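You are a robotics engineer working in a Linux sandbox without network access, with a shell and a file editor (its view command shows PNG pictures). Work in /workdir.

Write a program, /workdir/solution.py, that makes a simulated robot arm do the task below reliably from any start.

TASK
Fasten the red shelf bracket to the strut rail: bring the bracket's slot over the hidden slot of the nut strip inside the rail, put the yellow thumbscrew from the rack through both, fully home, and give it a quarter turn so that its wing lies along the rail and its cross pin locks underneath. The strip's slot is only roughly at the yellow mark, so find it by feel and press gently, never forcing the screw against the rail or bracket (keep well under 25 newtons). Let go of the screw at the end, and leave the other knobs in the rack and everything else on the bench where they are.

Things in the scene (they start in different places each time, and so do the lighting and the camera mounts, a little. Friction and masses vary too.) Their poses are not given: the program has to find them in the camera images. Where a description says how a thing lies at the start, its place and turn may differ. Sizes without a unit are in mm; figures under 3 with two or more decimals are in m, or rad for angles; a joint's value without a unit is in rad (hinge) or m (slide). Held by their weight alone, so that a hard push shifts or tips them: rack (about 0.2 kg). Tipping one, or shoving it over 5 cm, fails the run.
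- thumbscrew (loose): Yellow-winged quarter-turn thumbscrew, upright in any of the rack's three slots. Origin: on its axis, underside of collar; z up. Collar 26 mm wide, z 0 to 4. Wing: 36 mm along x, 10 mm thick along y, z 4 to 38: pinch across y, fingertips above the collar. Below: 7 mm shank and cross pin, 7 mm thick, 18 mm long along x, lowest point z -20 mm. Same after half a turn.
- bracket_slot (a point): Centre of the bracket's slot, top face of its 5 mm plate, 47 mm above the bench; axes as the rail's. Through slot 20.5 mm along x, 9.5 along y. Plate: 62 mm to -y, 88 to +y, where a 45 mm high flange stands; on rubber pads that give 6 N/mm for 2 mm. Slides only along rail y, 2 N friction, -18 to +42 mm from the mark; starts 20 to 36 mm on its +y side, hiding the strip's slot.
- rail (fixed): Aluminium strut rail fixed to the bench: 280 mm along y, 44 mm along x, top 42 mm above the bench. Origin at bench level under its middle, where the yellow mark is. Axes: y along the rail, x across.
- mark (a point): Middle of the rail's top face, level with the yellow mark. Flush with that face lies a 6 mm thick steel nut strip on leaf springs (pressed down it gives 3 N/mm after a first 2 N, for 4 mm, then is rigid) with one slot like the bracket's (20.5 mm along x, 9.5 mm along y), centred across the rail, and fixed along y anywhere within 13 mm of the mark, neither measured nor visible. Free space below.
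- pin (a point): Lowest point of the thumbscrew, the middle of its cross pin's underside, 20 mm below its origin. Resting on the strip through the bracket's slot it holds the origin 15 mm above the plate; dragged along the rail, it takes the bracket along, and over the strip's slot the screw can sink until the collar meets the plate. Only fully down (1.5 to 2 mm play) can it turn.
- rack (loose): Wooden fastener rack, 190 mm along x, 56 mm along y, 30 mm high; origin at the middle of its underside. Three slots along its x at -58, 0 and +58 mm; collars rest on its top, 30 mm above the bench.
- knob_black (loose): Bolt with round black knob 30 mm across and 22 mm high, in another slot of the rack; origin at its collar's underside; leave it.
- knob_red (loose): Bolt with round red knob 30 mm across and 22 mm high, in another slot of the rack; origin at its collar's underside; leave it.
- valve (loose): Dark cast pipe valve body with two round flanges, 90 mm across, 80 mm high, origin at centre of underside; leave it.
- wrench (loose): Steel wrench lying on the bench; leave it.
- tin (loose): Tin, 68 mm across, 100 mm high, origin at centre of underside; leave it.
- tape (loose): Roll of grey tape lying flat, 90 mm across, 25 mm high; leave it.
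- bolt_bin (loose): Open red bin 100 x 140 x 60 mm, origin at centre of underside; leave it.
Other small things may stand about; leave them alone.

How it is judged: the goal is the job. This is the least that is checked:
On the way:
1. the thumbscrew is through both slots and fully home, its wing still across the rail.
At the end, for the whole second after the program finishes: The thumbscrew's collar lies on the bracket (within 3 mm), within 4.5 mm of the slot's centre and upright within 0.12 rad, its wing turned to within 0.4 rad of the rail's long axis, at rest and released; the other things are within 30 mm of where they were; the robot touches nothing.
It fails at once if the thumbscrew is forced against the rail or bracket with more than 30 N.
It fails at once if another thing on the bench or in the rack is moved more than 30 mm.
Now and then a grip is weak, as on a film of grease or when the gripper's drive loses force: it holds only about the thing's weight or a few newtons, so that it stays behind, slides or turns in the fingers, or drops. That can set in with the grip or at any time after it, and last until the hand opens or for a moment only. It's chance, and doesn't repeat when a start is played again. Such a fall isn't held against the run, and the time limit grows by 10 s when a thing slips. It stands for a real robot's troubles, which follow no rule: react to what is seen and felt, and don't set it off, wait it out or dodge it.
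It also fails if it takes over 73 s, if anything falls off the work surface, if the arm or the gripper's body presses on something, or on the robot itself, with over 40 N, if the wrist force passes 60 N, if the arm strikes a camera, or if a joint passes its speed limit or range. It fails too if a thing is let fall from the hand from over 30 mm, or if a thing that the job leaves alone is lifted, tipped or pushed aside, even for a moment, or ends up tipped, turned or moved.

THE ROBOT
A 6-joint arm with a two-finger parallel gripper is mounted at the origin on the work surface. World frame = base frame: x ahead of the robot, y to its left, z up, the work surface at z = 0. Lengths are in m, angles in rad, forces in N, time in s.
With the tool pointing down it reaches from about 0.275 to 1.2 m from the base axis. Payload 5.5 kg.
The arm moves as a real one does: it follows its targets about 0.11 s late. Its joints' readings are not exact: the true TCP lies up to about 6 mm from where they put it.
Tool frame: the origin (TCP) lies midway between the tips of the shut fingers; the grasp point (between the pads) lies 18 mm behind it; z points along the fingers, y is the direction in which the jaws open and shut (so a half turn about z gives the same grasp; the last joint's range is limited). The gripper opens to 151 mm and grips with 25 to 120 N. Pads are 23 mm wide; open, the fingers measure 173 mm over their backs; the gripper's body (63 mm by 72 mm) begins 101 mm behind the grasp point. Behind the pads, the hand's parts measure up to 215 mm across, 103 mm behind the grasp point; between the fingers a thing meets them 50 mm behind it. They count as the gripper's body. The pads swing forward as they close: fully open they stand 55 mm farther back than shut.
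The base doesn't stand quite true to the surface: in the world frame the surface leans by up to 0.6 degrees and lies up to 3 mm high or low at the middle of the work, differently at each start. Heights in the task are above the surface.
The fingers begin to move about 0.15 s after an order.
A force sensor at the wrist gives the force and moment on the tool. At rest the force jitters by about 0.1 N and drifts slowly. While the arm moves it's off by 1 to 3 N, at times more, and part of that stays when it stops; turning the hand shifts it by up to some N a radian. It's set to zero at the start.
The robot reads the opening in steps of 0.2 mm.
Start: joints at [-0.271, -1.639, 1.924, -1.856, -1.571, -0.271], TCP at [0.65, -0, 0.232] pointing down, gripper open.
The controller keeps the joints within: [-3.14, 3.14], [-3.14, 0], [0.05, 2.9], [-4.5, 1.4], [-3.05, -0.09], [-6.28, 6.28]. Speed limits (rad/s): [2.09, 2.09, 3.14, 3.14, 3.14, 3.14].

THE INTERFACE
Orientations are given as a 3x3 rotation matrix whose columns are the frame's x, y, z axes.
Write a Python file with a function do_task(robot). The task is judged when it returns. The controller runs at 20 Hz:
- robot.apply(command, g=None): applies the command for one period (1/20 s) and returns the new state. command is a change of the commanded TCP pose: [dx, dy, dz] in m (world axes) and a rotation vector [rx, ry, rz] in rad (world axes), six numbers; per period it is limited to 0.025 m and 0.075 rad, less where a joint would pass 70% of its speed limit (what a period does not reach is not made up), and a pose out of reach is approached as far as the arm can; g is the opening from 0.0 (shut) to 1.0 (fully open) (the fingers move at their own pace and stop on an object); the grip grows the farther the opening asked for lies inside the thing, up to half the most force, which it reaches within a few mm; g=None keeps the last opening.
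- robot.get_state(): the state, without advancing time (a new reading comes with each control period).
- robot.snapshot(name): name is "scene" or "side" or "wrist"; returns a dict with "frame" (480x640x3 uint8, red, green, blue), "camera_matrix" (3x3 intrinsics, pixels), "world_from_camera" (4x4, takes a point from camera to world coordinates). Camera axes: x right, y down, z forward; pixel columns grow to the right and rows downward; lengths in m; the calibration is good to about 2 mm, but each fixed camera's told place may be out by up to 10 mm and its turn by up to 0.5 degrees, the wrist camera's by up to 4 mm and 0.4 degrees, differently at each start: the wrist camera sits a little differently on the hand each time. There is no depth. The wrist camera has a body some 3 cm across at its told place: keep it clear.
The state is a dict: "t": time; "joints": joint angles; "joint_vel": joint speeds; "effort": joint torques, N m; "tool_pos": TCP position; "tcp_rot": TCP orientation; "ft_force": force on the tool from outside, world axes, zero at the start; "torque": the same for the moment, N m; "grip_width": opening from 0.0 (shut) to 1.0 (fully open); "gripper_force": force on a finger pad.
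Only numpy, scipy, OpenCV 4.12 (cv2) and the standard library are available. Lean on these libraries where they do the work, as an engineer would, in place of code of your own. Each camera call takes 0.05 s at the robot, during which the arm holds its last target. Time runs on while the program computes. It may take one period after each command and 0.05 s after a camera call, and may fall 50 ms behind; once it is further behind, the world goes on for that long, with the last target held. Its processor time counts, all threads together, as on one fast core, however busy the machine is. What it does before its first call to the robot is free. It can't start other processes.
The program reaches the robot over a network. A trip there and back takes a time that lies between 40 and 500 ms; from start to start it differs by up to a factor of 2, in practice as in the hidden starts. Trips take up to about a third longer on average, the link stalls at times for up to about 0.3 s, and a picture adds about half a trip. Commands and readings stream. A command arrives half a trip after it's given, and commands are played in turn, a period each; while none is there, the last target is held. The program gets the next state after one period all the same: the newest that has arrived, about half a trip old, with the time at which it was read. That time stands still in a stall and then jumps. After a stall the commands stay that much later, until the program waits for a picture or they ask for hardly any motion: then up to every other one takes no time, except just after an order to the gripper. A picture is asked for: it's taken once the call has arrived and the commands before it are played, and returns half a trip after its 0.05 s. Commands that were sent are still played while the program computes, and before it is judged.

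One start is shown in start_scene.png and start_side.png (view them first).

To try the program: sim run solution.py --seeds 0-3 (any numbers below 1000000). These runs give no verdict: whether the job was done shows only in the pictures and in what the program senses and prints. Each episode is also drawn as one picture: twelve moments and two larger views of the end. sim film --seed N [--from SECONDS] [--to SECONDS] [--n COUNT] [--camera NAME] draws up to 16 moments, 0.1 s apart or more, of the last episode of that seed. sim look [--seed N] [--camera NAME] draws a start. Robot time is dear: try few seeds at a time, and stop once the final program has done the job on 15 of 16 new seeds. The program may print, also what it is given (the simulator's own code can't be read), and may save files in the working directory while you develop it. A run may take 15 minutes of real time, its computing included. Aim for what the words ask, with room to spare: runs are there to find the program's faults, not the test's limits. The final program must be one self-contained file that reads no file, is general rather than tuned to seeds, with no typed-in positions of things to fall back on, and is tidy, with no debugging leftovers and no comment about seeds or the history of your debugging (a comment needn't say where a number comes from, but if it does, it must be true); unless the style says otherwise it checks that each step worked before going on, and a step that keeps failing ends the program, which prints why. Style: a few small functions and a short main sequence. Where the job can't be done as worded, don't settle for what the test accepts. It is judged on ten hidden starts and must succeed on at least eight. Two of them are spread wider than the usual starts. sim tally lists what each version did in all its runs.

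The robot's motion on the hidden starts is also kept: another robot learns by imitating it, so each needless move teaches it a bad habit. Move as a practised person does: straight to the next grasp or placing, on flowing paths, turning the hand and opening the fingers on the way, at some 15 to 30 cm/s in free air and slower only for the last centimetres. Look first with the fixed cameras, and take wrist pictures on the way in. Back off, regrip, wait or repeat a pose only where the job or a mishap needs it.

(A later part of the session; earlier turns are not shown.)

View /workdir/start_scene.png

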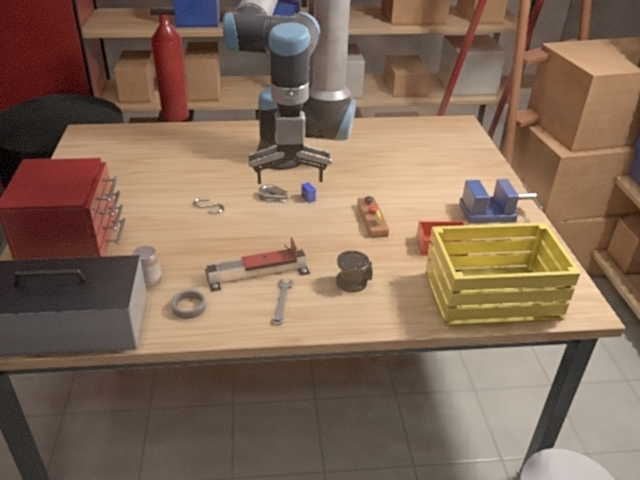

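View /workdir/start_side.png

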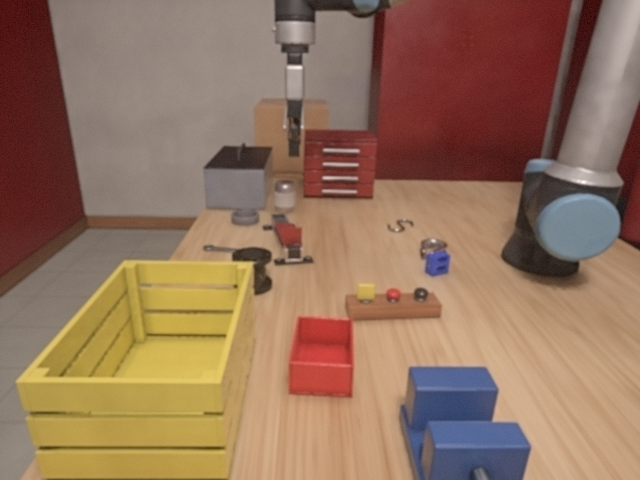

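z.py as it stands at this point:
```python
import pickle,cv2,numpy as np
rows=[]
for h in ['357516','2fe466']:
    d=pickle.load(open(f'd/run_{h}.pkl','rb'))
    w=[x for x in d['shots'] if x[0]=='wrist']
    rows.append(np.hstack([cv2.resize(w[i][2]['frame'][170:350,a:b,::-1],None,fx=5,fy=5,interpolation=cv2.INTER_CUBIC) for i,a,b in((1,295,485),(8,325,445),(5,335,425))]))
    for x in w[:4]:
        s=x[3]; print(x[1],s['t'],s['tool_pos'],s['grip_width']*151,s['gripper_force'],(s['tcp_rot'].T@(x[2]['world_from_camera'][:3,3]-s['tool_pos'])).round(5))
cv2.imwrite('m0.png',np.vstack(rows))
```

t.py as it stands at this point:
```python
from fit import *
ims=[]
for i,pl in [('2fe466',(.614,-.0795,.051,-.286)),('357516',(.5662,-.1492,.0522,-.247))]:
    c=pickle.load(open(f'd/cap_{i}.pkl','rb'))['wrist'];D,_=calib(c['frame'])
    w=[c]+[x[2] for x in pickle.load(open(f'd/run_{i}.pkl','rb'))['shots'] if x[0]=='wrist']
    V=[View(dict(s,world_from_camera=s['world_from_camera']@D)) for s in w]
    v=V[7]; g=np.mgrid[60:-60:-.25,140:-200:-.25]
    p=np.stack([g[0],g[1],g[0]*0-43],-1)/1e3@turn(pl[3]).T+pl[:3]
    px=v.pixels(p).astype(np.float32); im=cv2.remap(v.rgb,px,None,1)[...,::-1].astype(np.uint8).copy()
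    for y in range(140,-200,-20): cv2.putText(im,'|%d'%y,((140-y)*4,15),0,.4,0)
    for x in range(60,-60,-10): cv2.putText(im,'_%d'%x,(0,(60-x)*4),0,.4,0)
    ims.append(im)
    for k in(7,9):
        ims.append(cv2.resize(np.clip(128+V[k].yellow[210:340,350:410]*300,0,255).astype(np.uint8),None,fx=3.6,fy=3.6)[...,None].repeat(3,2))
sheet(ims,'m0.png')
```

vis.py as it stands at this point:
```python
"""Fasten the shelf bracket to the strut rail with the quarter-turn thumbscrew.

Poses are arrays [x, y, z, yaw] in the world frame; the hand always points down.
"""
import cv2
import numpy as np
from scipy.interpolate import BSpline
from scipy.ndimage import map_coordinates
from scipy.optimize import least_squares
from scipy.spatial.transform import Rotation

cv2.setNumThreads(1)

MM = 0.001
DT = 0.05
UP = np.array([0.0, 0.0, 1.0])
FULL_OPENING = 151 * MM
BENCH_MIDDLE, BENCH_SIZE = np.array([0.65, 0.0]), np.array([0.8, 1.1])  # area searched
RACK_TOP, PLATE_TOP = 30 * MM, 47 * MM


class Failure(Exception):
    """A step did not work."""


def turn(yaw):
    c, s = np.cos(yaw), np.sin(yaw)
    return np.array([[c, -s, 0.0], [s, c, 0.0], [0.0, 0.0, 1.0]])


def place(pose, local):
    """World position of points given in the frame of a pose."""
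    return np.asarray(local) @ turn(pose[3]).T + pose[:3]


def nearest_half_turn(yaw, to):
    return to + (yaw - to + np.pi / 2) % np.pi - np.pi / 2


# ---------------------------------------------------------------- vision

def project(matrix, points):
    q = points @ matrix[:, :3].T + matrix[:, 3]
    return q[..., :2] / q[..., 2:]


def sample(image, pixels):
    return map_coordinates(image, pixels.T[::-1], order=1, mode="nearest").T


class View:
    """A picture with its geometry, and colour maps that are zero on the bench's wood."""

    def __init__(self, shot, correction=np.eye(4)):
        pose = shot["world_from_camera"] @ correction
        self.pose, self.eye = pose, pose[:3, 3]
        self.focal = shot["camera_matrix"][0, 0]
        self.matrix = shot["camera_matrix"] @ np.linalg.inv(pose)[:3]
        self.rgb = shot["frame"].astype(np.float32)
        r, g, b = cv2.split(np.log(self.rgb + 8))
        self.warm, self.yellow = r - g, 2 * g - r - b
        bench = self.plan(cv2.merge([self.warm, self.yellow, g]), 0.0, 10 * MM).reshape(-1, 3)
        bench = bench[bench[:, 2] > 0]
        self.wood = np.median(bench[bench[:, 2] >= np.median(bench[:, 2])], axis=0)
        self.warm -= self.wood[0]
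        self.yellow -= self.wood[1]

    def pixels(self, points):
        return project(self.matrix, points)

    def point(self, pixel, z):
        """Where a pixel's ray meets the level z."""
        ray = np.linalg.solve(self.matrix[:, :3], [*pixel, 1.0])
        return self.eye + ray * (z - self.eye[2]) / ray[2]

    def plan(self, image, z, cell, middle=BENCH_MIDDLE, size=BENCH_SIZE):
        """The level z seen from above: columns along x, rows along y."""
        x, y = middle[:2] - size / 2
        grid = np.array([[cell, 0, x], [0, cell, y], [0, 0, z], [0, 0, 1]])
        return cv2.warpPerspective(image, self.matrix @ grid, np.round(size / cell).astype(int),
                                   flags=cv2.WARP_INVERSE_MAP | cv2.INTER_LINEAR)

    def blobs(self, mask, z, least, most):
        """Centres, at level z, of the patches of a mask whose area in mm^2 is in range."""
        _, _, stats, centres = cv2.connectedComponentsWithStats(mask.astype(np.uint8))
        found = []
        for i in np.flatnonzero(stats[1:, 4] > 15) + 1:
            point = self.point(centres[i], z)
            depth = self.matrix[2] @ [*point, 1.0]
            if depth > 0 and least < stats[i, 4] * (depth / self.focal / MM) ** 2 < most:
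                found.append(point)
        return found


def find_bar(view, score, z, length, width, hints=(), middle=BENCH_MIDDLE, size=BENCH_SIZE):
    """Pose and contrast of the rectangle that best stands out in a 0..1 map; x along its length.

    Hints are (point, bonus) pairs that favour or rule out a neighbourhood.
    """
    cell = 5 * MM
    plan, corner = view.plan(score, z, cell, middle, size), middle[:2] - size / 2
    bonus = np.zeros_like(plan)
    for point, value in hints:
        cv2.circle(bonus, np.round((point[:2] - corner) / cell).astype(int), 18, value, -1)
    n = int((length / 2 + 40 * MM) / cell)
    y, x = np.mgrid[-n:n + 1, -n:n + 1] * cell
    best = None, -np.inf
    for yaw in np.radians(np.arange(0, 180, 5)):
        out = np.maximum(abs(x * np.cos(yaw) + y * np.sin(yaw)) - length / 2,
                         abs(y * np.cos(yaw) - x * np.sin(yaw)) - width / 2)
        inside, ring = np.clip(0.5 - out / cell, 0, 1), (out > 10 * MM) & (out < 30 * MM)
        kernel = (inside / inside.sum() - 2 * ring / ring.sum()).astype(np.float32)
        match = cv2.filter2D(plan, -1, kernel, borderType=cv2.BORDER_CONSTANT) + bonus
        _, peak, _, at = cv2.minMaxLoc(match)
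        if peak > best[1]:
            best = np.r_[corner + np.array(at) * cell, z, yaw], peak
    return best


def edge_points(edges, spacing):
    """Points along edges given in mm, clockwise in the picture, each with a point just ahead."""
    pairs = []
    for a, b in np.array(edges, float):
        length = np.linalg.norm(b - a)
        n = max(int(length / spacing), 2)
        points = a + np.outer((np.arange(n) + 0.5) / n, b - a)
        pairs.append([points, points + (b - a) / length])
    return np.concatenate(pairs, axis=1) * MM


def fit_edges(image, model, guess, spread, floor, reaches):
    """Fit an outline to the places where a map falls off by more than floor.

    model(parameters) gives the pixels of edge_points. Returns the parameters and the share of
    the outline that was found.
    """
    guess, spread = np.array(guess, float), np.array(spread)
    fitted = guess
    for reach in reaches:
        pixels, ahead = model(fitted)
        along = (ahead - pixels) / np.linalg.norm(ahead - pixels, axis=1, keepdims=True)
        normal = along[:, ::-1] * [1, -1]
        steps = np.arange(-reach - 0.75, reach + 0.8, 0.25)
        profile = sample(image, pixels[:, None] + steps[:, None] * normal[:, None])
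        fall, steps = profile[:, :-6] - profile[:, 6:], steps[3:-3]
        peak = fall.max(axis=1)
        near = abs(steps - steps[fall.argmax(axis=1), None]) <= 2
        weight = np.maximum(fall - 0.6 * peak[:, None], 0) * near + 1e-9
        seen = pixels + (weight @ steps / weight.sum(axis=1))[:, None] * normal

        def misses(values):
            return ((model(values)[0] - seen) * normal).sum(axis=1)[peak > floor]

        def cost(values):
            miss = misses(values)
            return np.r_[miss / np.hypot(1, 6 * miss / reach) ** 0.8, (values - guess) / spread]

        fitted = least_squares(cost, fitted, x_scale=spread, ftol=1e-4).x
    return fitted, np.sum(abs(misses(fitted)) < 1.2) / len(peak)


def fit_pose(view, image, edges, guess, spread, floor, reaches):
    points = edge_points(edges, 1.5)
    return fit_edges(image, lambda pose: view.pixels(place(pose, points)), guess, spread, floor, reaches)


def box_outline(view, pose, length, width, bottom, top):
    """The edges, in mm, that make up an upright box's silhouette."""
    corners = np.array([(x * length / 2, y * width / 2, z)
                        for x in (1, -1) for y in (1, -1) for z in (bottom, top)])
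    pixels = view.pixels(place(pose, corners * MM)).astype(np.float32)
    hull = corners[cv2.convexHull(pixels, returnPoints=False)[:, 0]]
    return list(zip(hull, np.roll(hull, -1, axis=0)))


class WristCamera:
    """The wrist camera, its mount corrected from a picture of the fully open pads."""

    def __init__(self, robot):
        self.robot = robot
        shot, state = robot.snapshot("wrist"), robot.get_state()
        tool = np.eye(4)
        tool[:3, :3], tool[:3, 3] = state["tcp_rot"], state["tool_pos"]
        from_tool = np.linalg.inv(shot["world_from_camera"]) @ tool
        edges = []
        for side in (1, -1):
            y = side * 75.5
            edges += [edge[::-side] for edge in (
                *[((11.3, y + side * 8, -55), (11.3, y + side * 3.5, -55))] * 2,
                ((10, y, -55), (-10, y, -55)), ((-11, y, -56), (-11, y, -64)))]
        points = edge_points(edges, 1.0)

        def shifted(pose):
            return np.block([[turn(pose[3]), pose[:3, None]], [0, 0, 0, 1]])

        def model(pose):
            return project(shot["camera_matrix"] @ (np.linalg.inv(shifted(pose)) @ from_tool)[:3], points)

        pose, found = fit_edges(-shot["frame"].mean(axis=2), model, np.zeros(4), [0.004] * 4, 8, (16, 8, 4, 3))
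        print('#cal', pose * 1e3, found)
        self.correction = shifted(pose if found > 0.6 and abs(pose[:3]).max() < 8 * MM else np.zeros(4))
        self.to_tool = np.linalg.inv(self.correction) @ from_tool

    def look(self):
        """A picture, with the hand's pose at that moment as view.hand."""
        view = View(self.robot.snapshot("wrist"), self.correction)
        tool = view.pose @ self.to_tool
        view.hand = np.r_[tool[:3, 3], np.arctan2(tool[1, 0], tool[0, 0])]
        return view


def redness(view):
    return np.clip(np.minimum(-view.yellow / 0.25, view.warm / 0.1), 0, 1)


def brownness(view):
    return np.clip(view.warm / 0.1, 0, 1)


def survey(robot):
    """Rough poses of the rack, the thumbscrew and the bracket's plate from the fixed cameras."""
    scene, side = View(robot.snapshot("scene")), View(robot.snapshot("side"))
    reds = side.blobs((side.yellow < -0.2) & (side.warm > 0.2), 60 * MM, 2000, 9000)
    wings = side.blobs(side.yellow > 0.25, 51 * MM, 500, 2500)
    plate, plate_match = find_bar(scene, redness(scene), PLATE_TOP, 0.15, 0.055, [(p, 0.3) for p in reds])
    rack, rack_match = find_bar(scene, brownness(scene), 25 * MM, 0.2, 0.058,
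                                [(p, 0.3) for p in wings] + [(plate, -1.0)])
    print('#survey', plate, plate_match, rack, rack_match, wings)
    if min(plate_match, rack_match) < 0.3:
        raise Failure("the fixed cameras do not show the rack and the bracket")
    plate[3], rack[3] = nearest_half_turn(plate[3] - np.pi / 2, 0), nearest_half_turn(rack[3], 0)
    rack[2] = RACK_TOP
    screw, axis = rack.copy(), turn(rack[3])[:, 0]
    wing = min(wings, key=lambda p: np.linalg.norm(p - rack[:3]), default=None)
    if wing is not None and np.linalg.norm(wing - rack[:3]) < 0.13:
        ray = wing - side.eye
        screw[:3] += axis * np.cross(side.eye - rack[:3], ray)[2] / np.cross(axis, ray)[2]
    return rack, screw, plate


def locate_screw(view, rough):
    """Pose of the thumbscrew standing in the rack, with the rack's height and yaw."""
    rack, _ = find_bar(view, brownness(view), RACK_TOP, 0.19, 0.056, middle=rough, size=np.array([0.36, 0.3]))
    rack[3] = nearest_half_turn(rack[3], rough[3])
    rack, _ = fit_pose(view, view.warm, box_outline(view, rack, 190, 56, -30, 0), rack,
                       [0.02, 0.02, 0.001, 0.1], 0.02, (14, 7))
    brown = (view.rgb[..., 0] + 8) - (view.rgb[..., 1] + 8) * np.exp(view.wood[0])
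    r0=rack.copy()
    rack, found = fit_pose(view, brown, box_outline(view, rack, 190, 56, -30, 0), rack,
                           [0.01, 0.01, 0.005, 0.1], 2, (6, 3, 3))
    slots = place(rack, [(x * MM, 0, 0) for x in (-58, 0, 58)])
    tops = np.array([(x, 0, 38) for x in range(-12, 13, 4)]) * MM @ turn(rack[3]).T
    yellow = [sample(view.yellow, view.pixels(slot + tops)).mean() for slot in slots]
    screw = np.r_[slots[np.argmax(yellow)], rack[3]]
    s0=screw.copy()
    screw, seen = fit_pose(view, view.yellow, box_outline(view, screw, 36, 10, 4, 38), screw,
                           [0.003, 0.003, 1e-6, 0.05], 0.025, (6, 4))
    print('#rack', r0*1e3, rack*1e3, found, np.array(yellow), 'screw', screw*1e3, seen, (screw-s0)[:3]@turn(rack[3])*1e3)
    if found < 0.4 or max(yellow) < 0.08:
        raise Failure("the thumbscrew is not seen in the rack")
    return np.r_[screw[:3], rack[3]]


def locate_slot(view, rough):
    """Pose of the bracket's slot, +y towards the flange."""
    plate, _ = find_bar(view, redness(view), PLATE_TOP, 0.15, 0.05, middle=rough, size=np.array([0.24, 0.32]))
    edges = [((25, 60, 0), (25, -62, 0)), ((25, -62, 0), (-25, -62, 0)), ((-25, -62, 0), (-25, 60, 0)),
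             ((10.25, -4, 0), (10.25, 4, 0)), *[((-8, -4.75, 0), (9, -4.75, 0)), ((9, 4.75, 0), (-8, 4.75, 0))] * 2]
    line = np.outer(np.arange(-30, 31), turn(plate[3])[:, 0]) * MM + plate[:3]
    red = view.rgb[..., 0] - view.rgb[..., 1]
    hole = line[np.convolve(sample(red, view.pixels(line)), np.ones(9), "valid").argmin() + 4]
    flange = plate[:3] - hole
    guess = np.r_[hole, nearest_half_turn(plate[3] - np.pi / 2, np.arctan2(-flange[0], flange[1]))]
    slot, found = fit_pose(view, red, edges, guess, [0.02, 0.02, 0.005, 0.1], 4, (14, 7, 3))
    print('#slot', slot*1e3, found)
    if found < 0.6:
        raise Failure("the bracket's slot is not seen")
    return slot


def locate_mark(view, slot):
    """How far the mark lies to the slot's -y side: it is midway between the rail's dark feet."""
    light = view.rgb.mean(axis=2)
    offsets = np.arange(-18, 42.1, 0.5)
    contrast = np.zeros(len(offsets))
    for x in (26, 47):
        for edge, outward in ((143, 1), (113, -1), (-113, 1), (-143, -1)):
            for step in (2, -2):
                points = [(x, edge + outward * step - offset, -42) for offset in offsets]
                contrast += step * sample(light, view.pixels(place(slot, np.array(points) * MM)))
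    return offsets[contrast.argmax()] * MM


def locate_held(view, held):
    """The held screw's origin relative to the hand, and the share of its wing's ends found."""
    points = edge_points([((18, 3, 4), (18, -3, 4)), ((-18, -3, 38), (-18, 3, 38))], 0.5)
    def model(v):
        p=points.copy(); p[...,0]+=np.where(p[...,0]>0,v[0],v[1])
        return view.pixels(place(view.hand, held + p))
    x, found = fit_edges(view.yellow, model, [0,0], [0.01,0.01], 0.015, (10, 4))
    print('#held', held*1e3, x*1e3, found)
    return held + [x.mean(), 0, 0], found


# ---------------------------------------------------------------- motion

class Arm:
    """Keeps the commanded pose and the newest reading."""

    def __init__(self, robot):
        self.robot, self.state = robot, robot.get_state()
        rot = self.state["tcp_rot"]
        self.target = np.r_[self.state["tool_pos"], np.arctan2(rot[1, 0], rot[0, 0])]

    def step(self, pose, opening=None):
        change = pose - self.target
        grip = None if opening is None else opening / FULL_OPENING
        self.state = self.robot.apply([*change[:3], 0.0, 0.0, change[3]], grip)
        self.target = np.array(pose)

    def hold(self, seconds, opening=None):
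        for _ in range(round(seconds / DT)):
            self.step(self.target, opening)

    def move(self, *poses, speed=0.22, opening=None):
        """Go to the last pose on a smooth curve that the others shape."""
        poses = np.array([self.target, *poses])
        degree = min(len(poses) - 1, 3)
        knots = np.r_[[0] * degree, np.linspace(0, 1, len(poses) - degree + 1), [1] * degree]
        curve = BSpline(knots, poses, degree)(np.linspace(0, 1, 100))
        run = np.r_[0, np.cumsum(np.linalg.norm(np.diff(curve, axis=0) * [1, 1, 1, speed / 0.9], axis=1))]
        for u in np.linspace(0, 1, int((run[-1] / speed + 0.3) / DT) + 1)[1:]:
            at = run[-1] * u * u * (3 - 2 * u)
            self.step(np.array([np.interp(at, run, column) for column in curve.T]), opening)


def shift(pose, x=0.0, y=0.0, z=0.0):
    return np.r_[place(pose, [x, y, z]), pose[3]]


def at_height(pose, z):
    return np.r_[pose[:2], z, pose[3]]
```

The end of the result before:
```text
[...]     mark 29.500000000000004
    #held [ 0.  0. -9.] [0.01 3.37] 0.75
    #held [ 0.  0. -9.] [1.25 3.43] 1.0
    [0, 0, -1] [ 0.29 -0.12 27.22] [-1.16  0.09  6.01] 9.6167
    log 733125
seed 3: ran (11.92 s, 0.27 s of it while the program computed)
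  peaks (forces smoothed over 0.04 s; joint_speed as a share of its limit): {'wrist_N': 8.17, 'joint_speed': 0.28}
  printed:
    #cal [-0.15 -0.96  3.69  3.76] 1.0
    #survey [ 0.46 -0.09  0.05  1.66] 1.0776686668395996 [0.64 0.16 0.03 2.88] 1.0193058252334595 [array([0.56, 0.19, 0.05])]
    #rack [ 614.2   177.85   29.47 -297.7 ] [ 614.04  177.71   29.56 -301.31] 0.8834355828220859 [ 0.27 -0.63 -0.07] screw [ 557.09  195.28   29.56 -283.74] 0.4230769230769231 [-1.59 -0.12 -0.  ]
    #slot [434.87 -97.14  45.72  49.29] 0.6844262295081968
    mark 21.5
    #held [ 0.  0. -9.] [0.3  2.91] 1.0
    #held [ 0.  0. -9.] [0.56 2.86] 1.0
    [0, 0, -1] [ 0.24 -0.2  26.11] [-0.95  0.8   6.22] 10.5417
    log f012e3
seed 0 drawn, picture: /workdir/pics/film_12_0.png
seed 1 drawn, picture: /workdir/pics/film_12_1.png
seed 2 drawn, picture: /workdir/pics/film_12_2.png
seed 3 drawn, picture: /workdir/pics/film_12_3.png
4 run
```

```bash
cd /workdir; python3 plot.py f0bf68 7 31; cat > z.py <<'E'
import pickle,cv2,numpy as np,sys
rows=[]
for h in sys.argv[1:]:
    d=pickle.load(open(f'd/run_{h}.pkl','rb'))
    w=[x[2]['frame'][...,::-1] for x in d['shots'] if x[0]=='wrist']
    r=[w[1],w[2]]+[cv2.resize(w[i][215:335,345:425],None,fx=4,fy=4,interpolation=cv2.INTER_CUBIC) for i in(2,3)]
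    rows.append(np.hstack(r))
cv2.imwrite('m0.png',np.vstack(rows))
E
python3 z.py 2fe466 f0bf68 733125 f012e3
```

View /workdir/p.png

View /workdir/m0.png

View /workdir/pics/film_12_1.png

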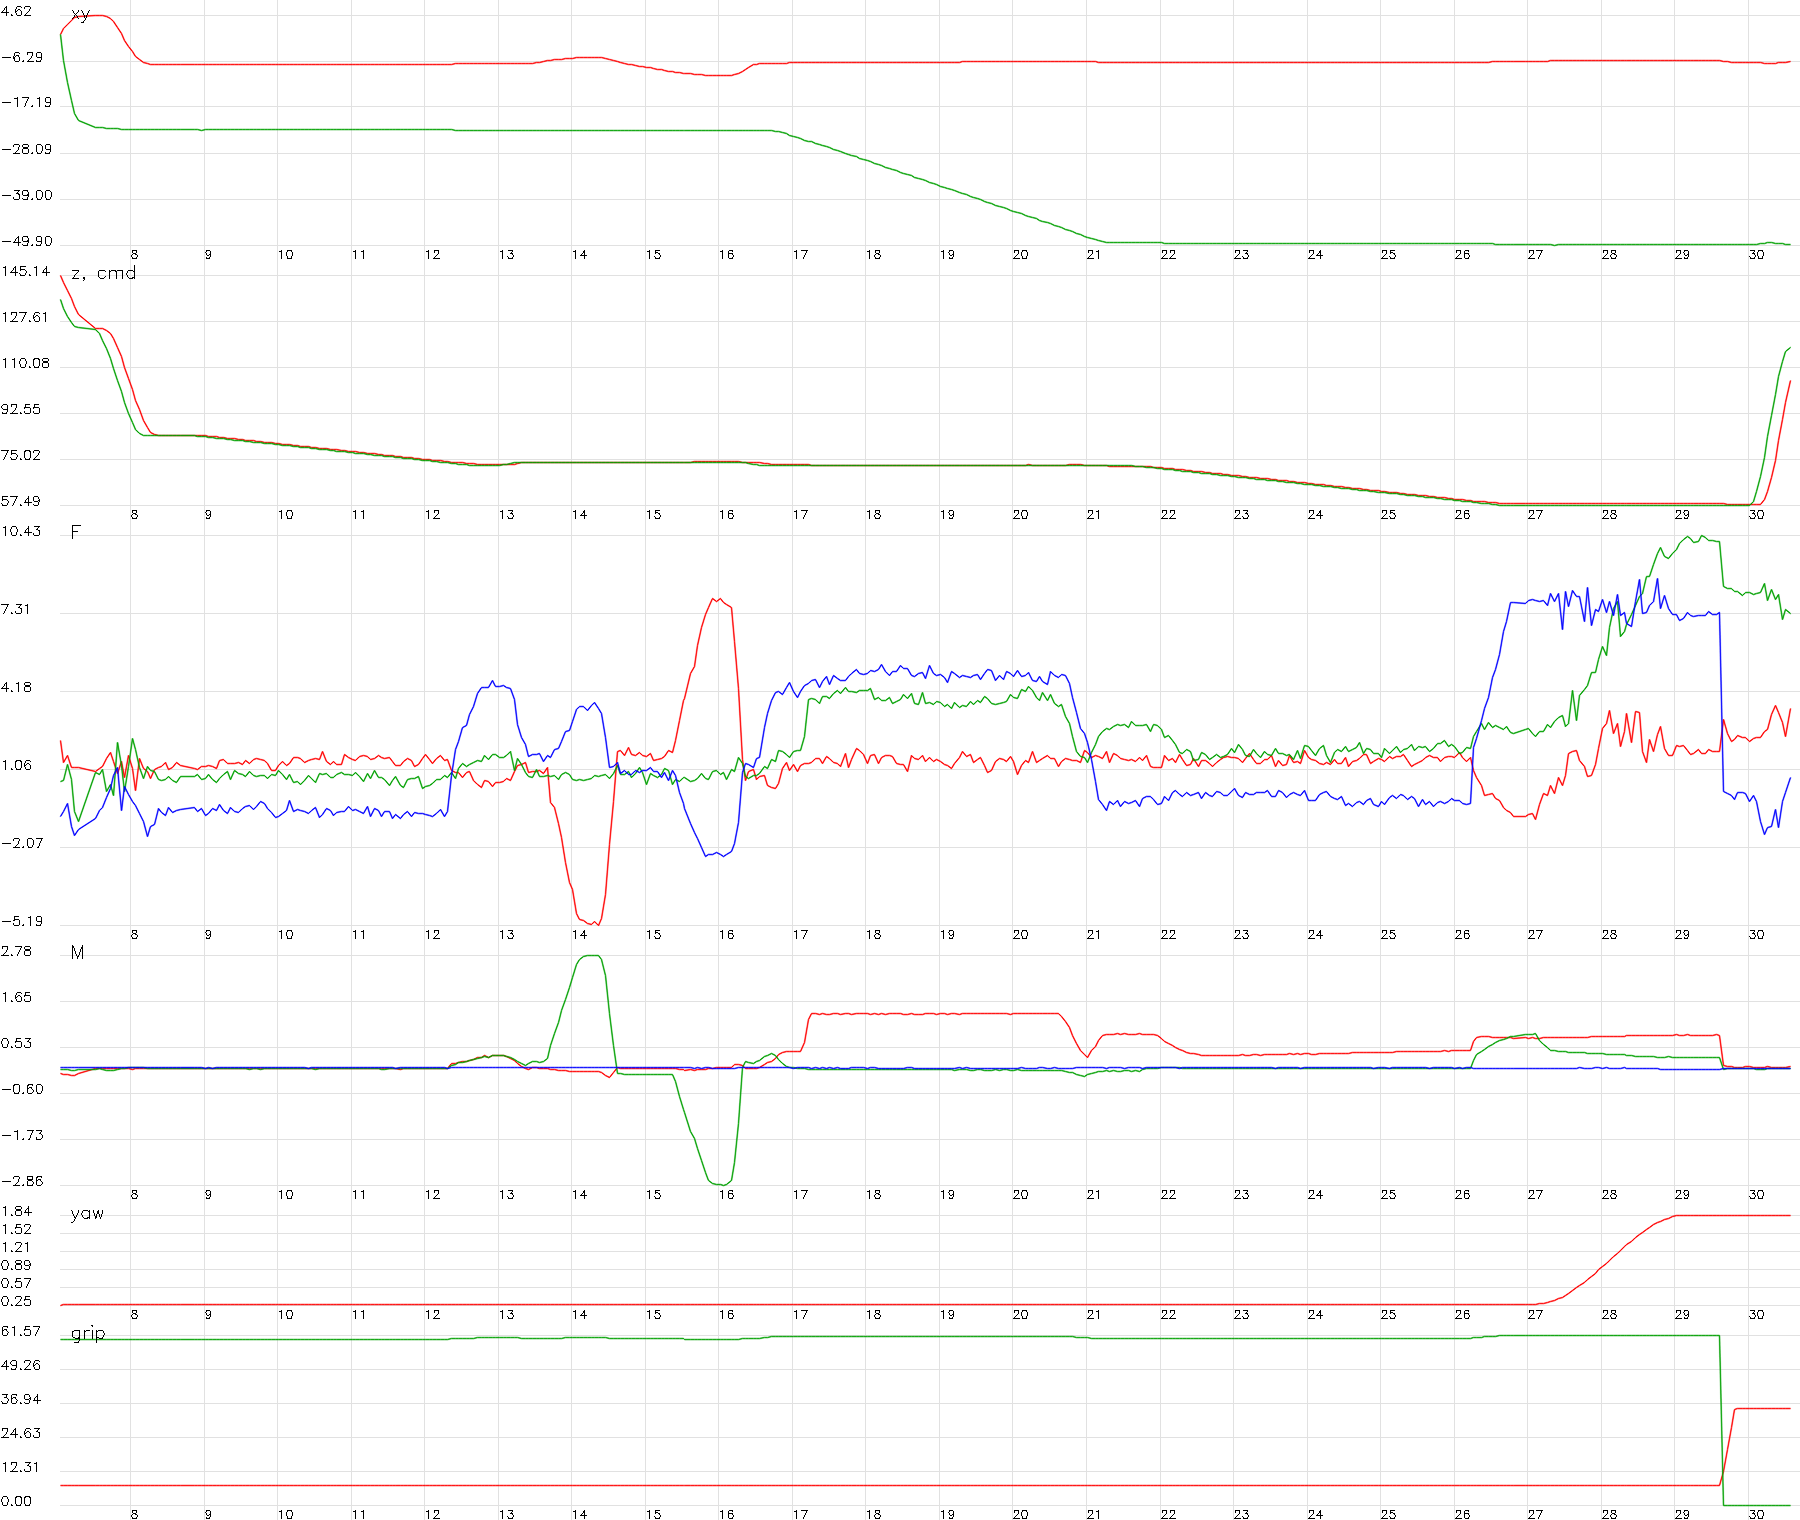

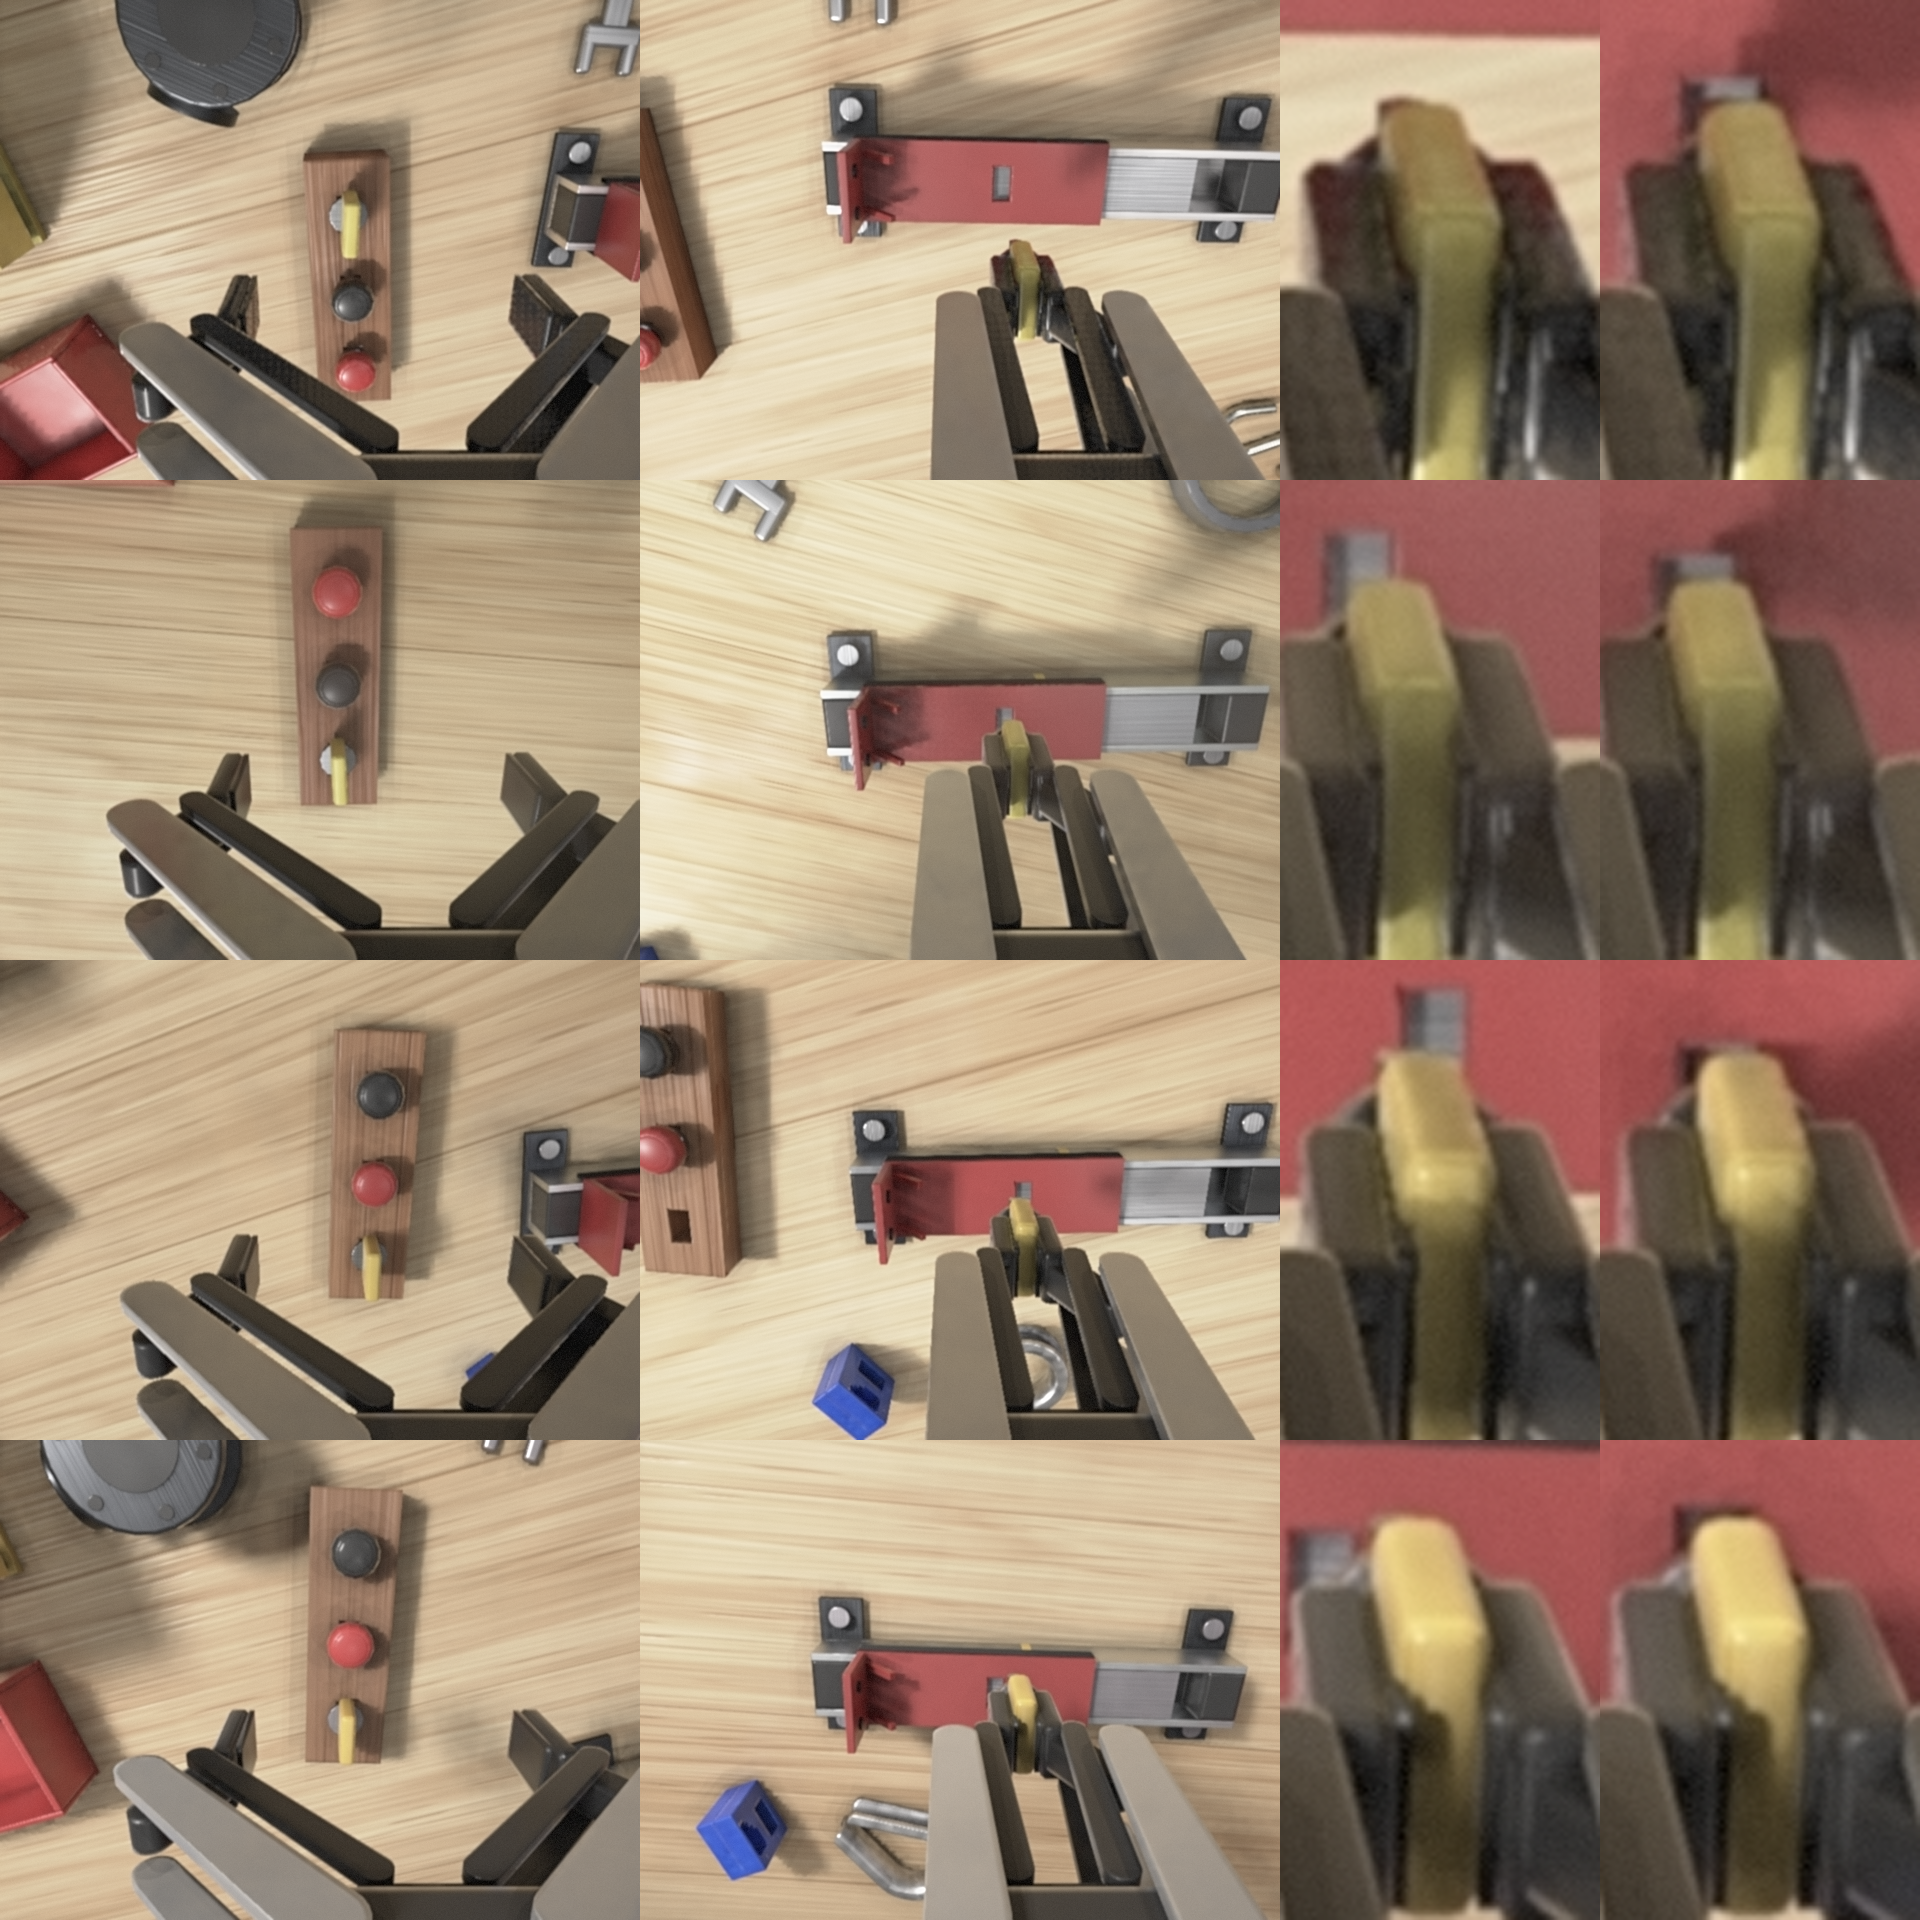

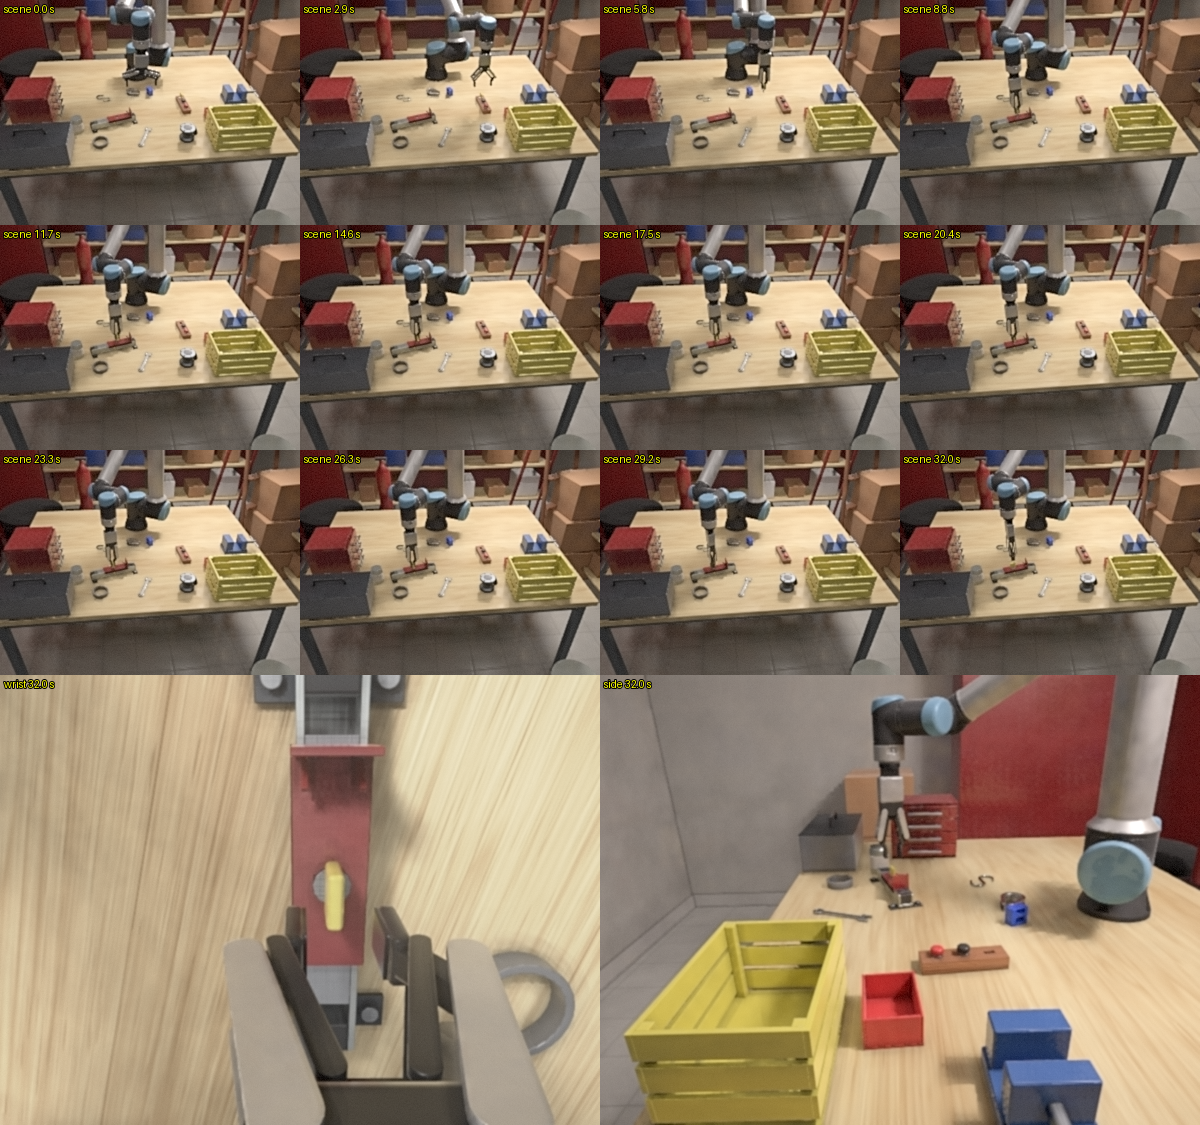

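```bash
cd /workdir; python3 - <<'E'
s=open('vis.py').read()
s=s.replace('''def sample(image, pixels):
    return map_coordinates(image, pixels.T[::-1], order=1, mode="nearest").T
''','''def sample(image, pixels):
    if image.ndim == 3:
        return np.stack([sample(image[..., i], pixels) for i in range(3)], axis=-1)
    return map_coordinates(image, pixels.T[::-1], order=1, mode="nearest").T
''')
s=s.replace('''        peak = fall.max(axis=1)
''','''        if image.ndim == 3:
            fall = np.linalg.norm(fall, axis=2)
        peak = fall.max(axis=1)
''')
s=s.replace("places where a map falls off by more than floor.","places where a map falls off, or a picture changes, by more than floor.")
open('vis.py','w').write(s)
E
cat > t.py <<'E'
from vis import *
import pickle,sys
np.set_printoptions(precision=2,suppress=True,linewidth=170)
class Fake:
    def __init__(s,h):
        s.d=pickle.load(open(f'd/run_{h}.pkl','rb')); s.q={n:[x for x in s.d['shots'] if x[0]==n] for n in('wrist','scene','side')}
    def snapshot(s,n): s.cur=s.q[n].pop(0); return s.cur[2]
    def get_state(s): return s.cur[3]
if __name__=='__main__':
  for h,truth in (('2fe466',-1.47),('f0bf68',-.6),('733125',None),('f012e3',None)):
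    r=Fake(h); cam=WristCamera(r); rack,screw,plate=survey(r); v=cam.look(); screw=locate_screw(v,rack)
    for name,img,fl in(('rgb',v.rgb,15),):
        x,q=fit_pose(v,img,[((18,3,4),(18,-3,4)),((-18,-3,38),(-18,3,38))],screw,[.003,.003,1e-6,1e-6],fl,(5,3)); print('  rackrgb',(x-screw)[:3]@turn(x[3])*1e3,q)
    a=np.radians(np.r_[35:146:10]); e=[((13*np.cos(t),13*s*np.sin(t),4),(13*np.cos(t+.17),13*s*np.sin(t+.17),4))[::s*-1] for t in a[:-1] for s in(1,-1)]
    x,q=fit_pose(v,v.rgb,e,screw,[.003,.003,1e-6,1e-6],15,(5,3)); print('  collar',(x-screw)[:3]@turn(x[3])*1e3,q)
    v=cam.look(); slot=locate_slot(v,plate); v2=cam.look()
    for vv in(v,v2):
      for e in([((18,3,4),(18,-3,4))],[((-18,-3,38),(-18,3,38))],[((18,3,38),(18,-3,38))]):
        p=edge_points(e,.5); x,q=fit_edges(vv.rgb,lambda x:vv.pixels(place(vv.hand,p+[x[0],0,-.0076])),[.001],[.01],8,(6,3)); print(x*1e3,round(q,2),end=' | ')
      print()
    x,q=fit_pose(v2,v2.rgb[...,0]-v2.rgb[...,1],[((25, 60, 0), (25, -62, 0)), ((25, -62, 0), (-25, -62, 0)),((-25,-62,0),(-25,-35,0)),((-25,35,0),(-25,60,0))],slot,[.003,.003,1e-6,.01],4,(4,3)); print('  slot2',(x-slot)[:3]@turn(x[3])*1e3,q,'truth',truth)
E
python3 t.py | grep -v '#cal\|#surv'
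```

```text
#rack [ 623.65  177.4    32.75 -206.69] [ 624.02  177.59   33.85 -206.59] 0.76775956284153 [-0.42 -0.09  0.31] screw [ 680.22  165.35   33.85 -307.87] 0.7403846153846154 [-0.49 -0.45  0.  ]
  rackrgb [ 1.07  0.   -0.  ] 0.5
  collar [-0.25  0.13 -0.  ] 0.8181818181818182
#slot [ 614.2   -79.44   50.97 -285.22] 1.0
[-0.22] 0.75 | [2.85] 0.92 | [-0.49] 0.92 | 
[-0.67] 0.75 | [2.88] 0.92 | [-0.45] 1.0 | 
  slot2 [ 0.19 -0.22  0.  ] 0.8783783783783784 truth -1.47
#rack [466.05 294.95  32.6  101.62] [465.82 295.22  32.84 100.96] 0.852760736196319 [ 0.25 -0.12 -0.66] screw [408.92 289.36  32.84 109.66] 0.6442307692307693 [ 0.8  -0.09 -0.  ]
  rackrgb [ 1.38 -0.   -0.  ] 0.5
  collar [-0.37 -0.15 -0.  ] 0.7272727272727273
#slot [ 617.18 -151.04   51.05  270.38] 0.8237704918032787
[-1.02] 0.92 | [3.14] 0.83 | [-0.74] 1.0 | 
[2.07] 1.0 | [1.95] 0.42 | [-0.66] 1.0 | 
  slot2 [-0.19  0.02 -0.  ] 0.8648648648648649 truth -0.6
#rack [ 518.4   127.33   30.46 -369.34] [ 518.34  127.94   30.7  -363.07] 0.855191256830601 [ 0.28 -0.6  -0.08] screw [ 462.15  148.9    30.7  -350.45] 0.4326923076923077 [-1.97 -0.37 -0.  ]
  rackrgb [-1.9  0.   0. ] 0.5
  collar [-1.01  4.2   0.  ] 0.4318181818181818
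#slot [ 431.03  -84.73   46.88 -240.6 ] 0.8401639344262295
[1.08] 0.83 | [3.88] 1.0 | [2.15] 0.92 | 
[0.67] 0.83 | [3.91] 1.0 | [2.13] 0.92 | 
  slot2 [-0.35  0.05 -0.  ] 0.8918918918918919 truth None
#rack [ 614.2   177.85   29.47 -297.7 ] [ 614.04  177.71   29.56 -301.31] 0.8834355828220859 [ 0.27 -0.63 -0.07] screw [ 557.09  195.28   29.56 -283.74] 0.4230769230769231 [-1.59 -0.12 -0.  ]
  rackrgb [-0.41  0.   -0.  ] 0.375
  collar [ 0.55  0.51 -0.  ] 0.6590909090909091
#slot [434.87 -97.14  45.72  49.29] 0.6844262295081968
[0.18] 1.0 | [3.21] 1.0 | [1.49] 0.92 | 
[0.19] 1.0 | [3.21] 1.0 | [1.44] 0.92 | 
  slot2 [-0.45 -0.   -0.  ] 0.8581081081081081 truth None
```

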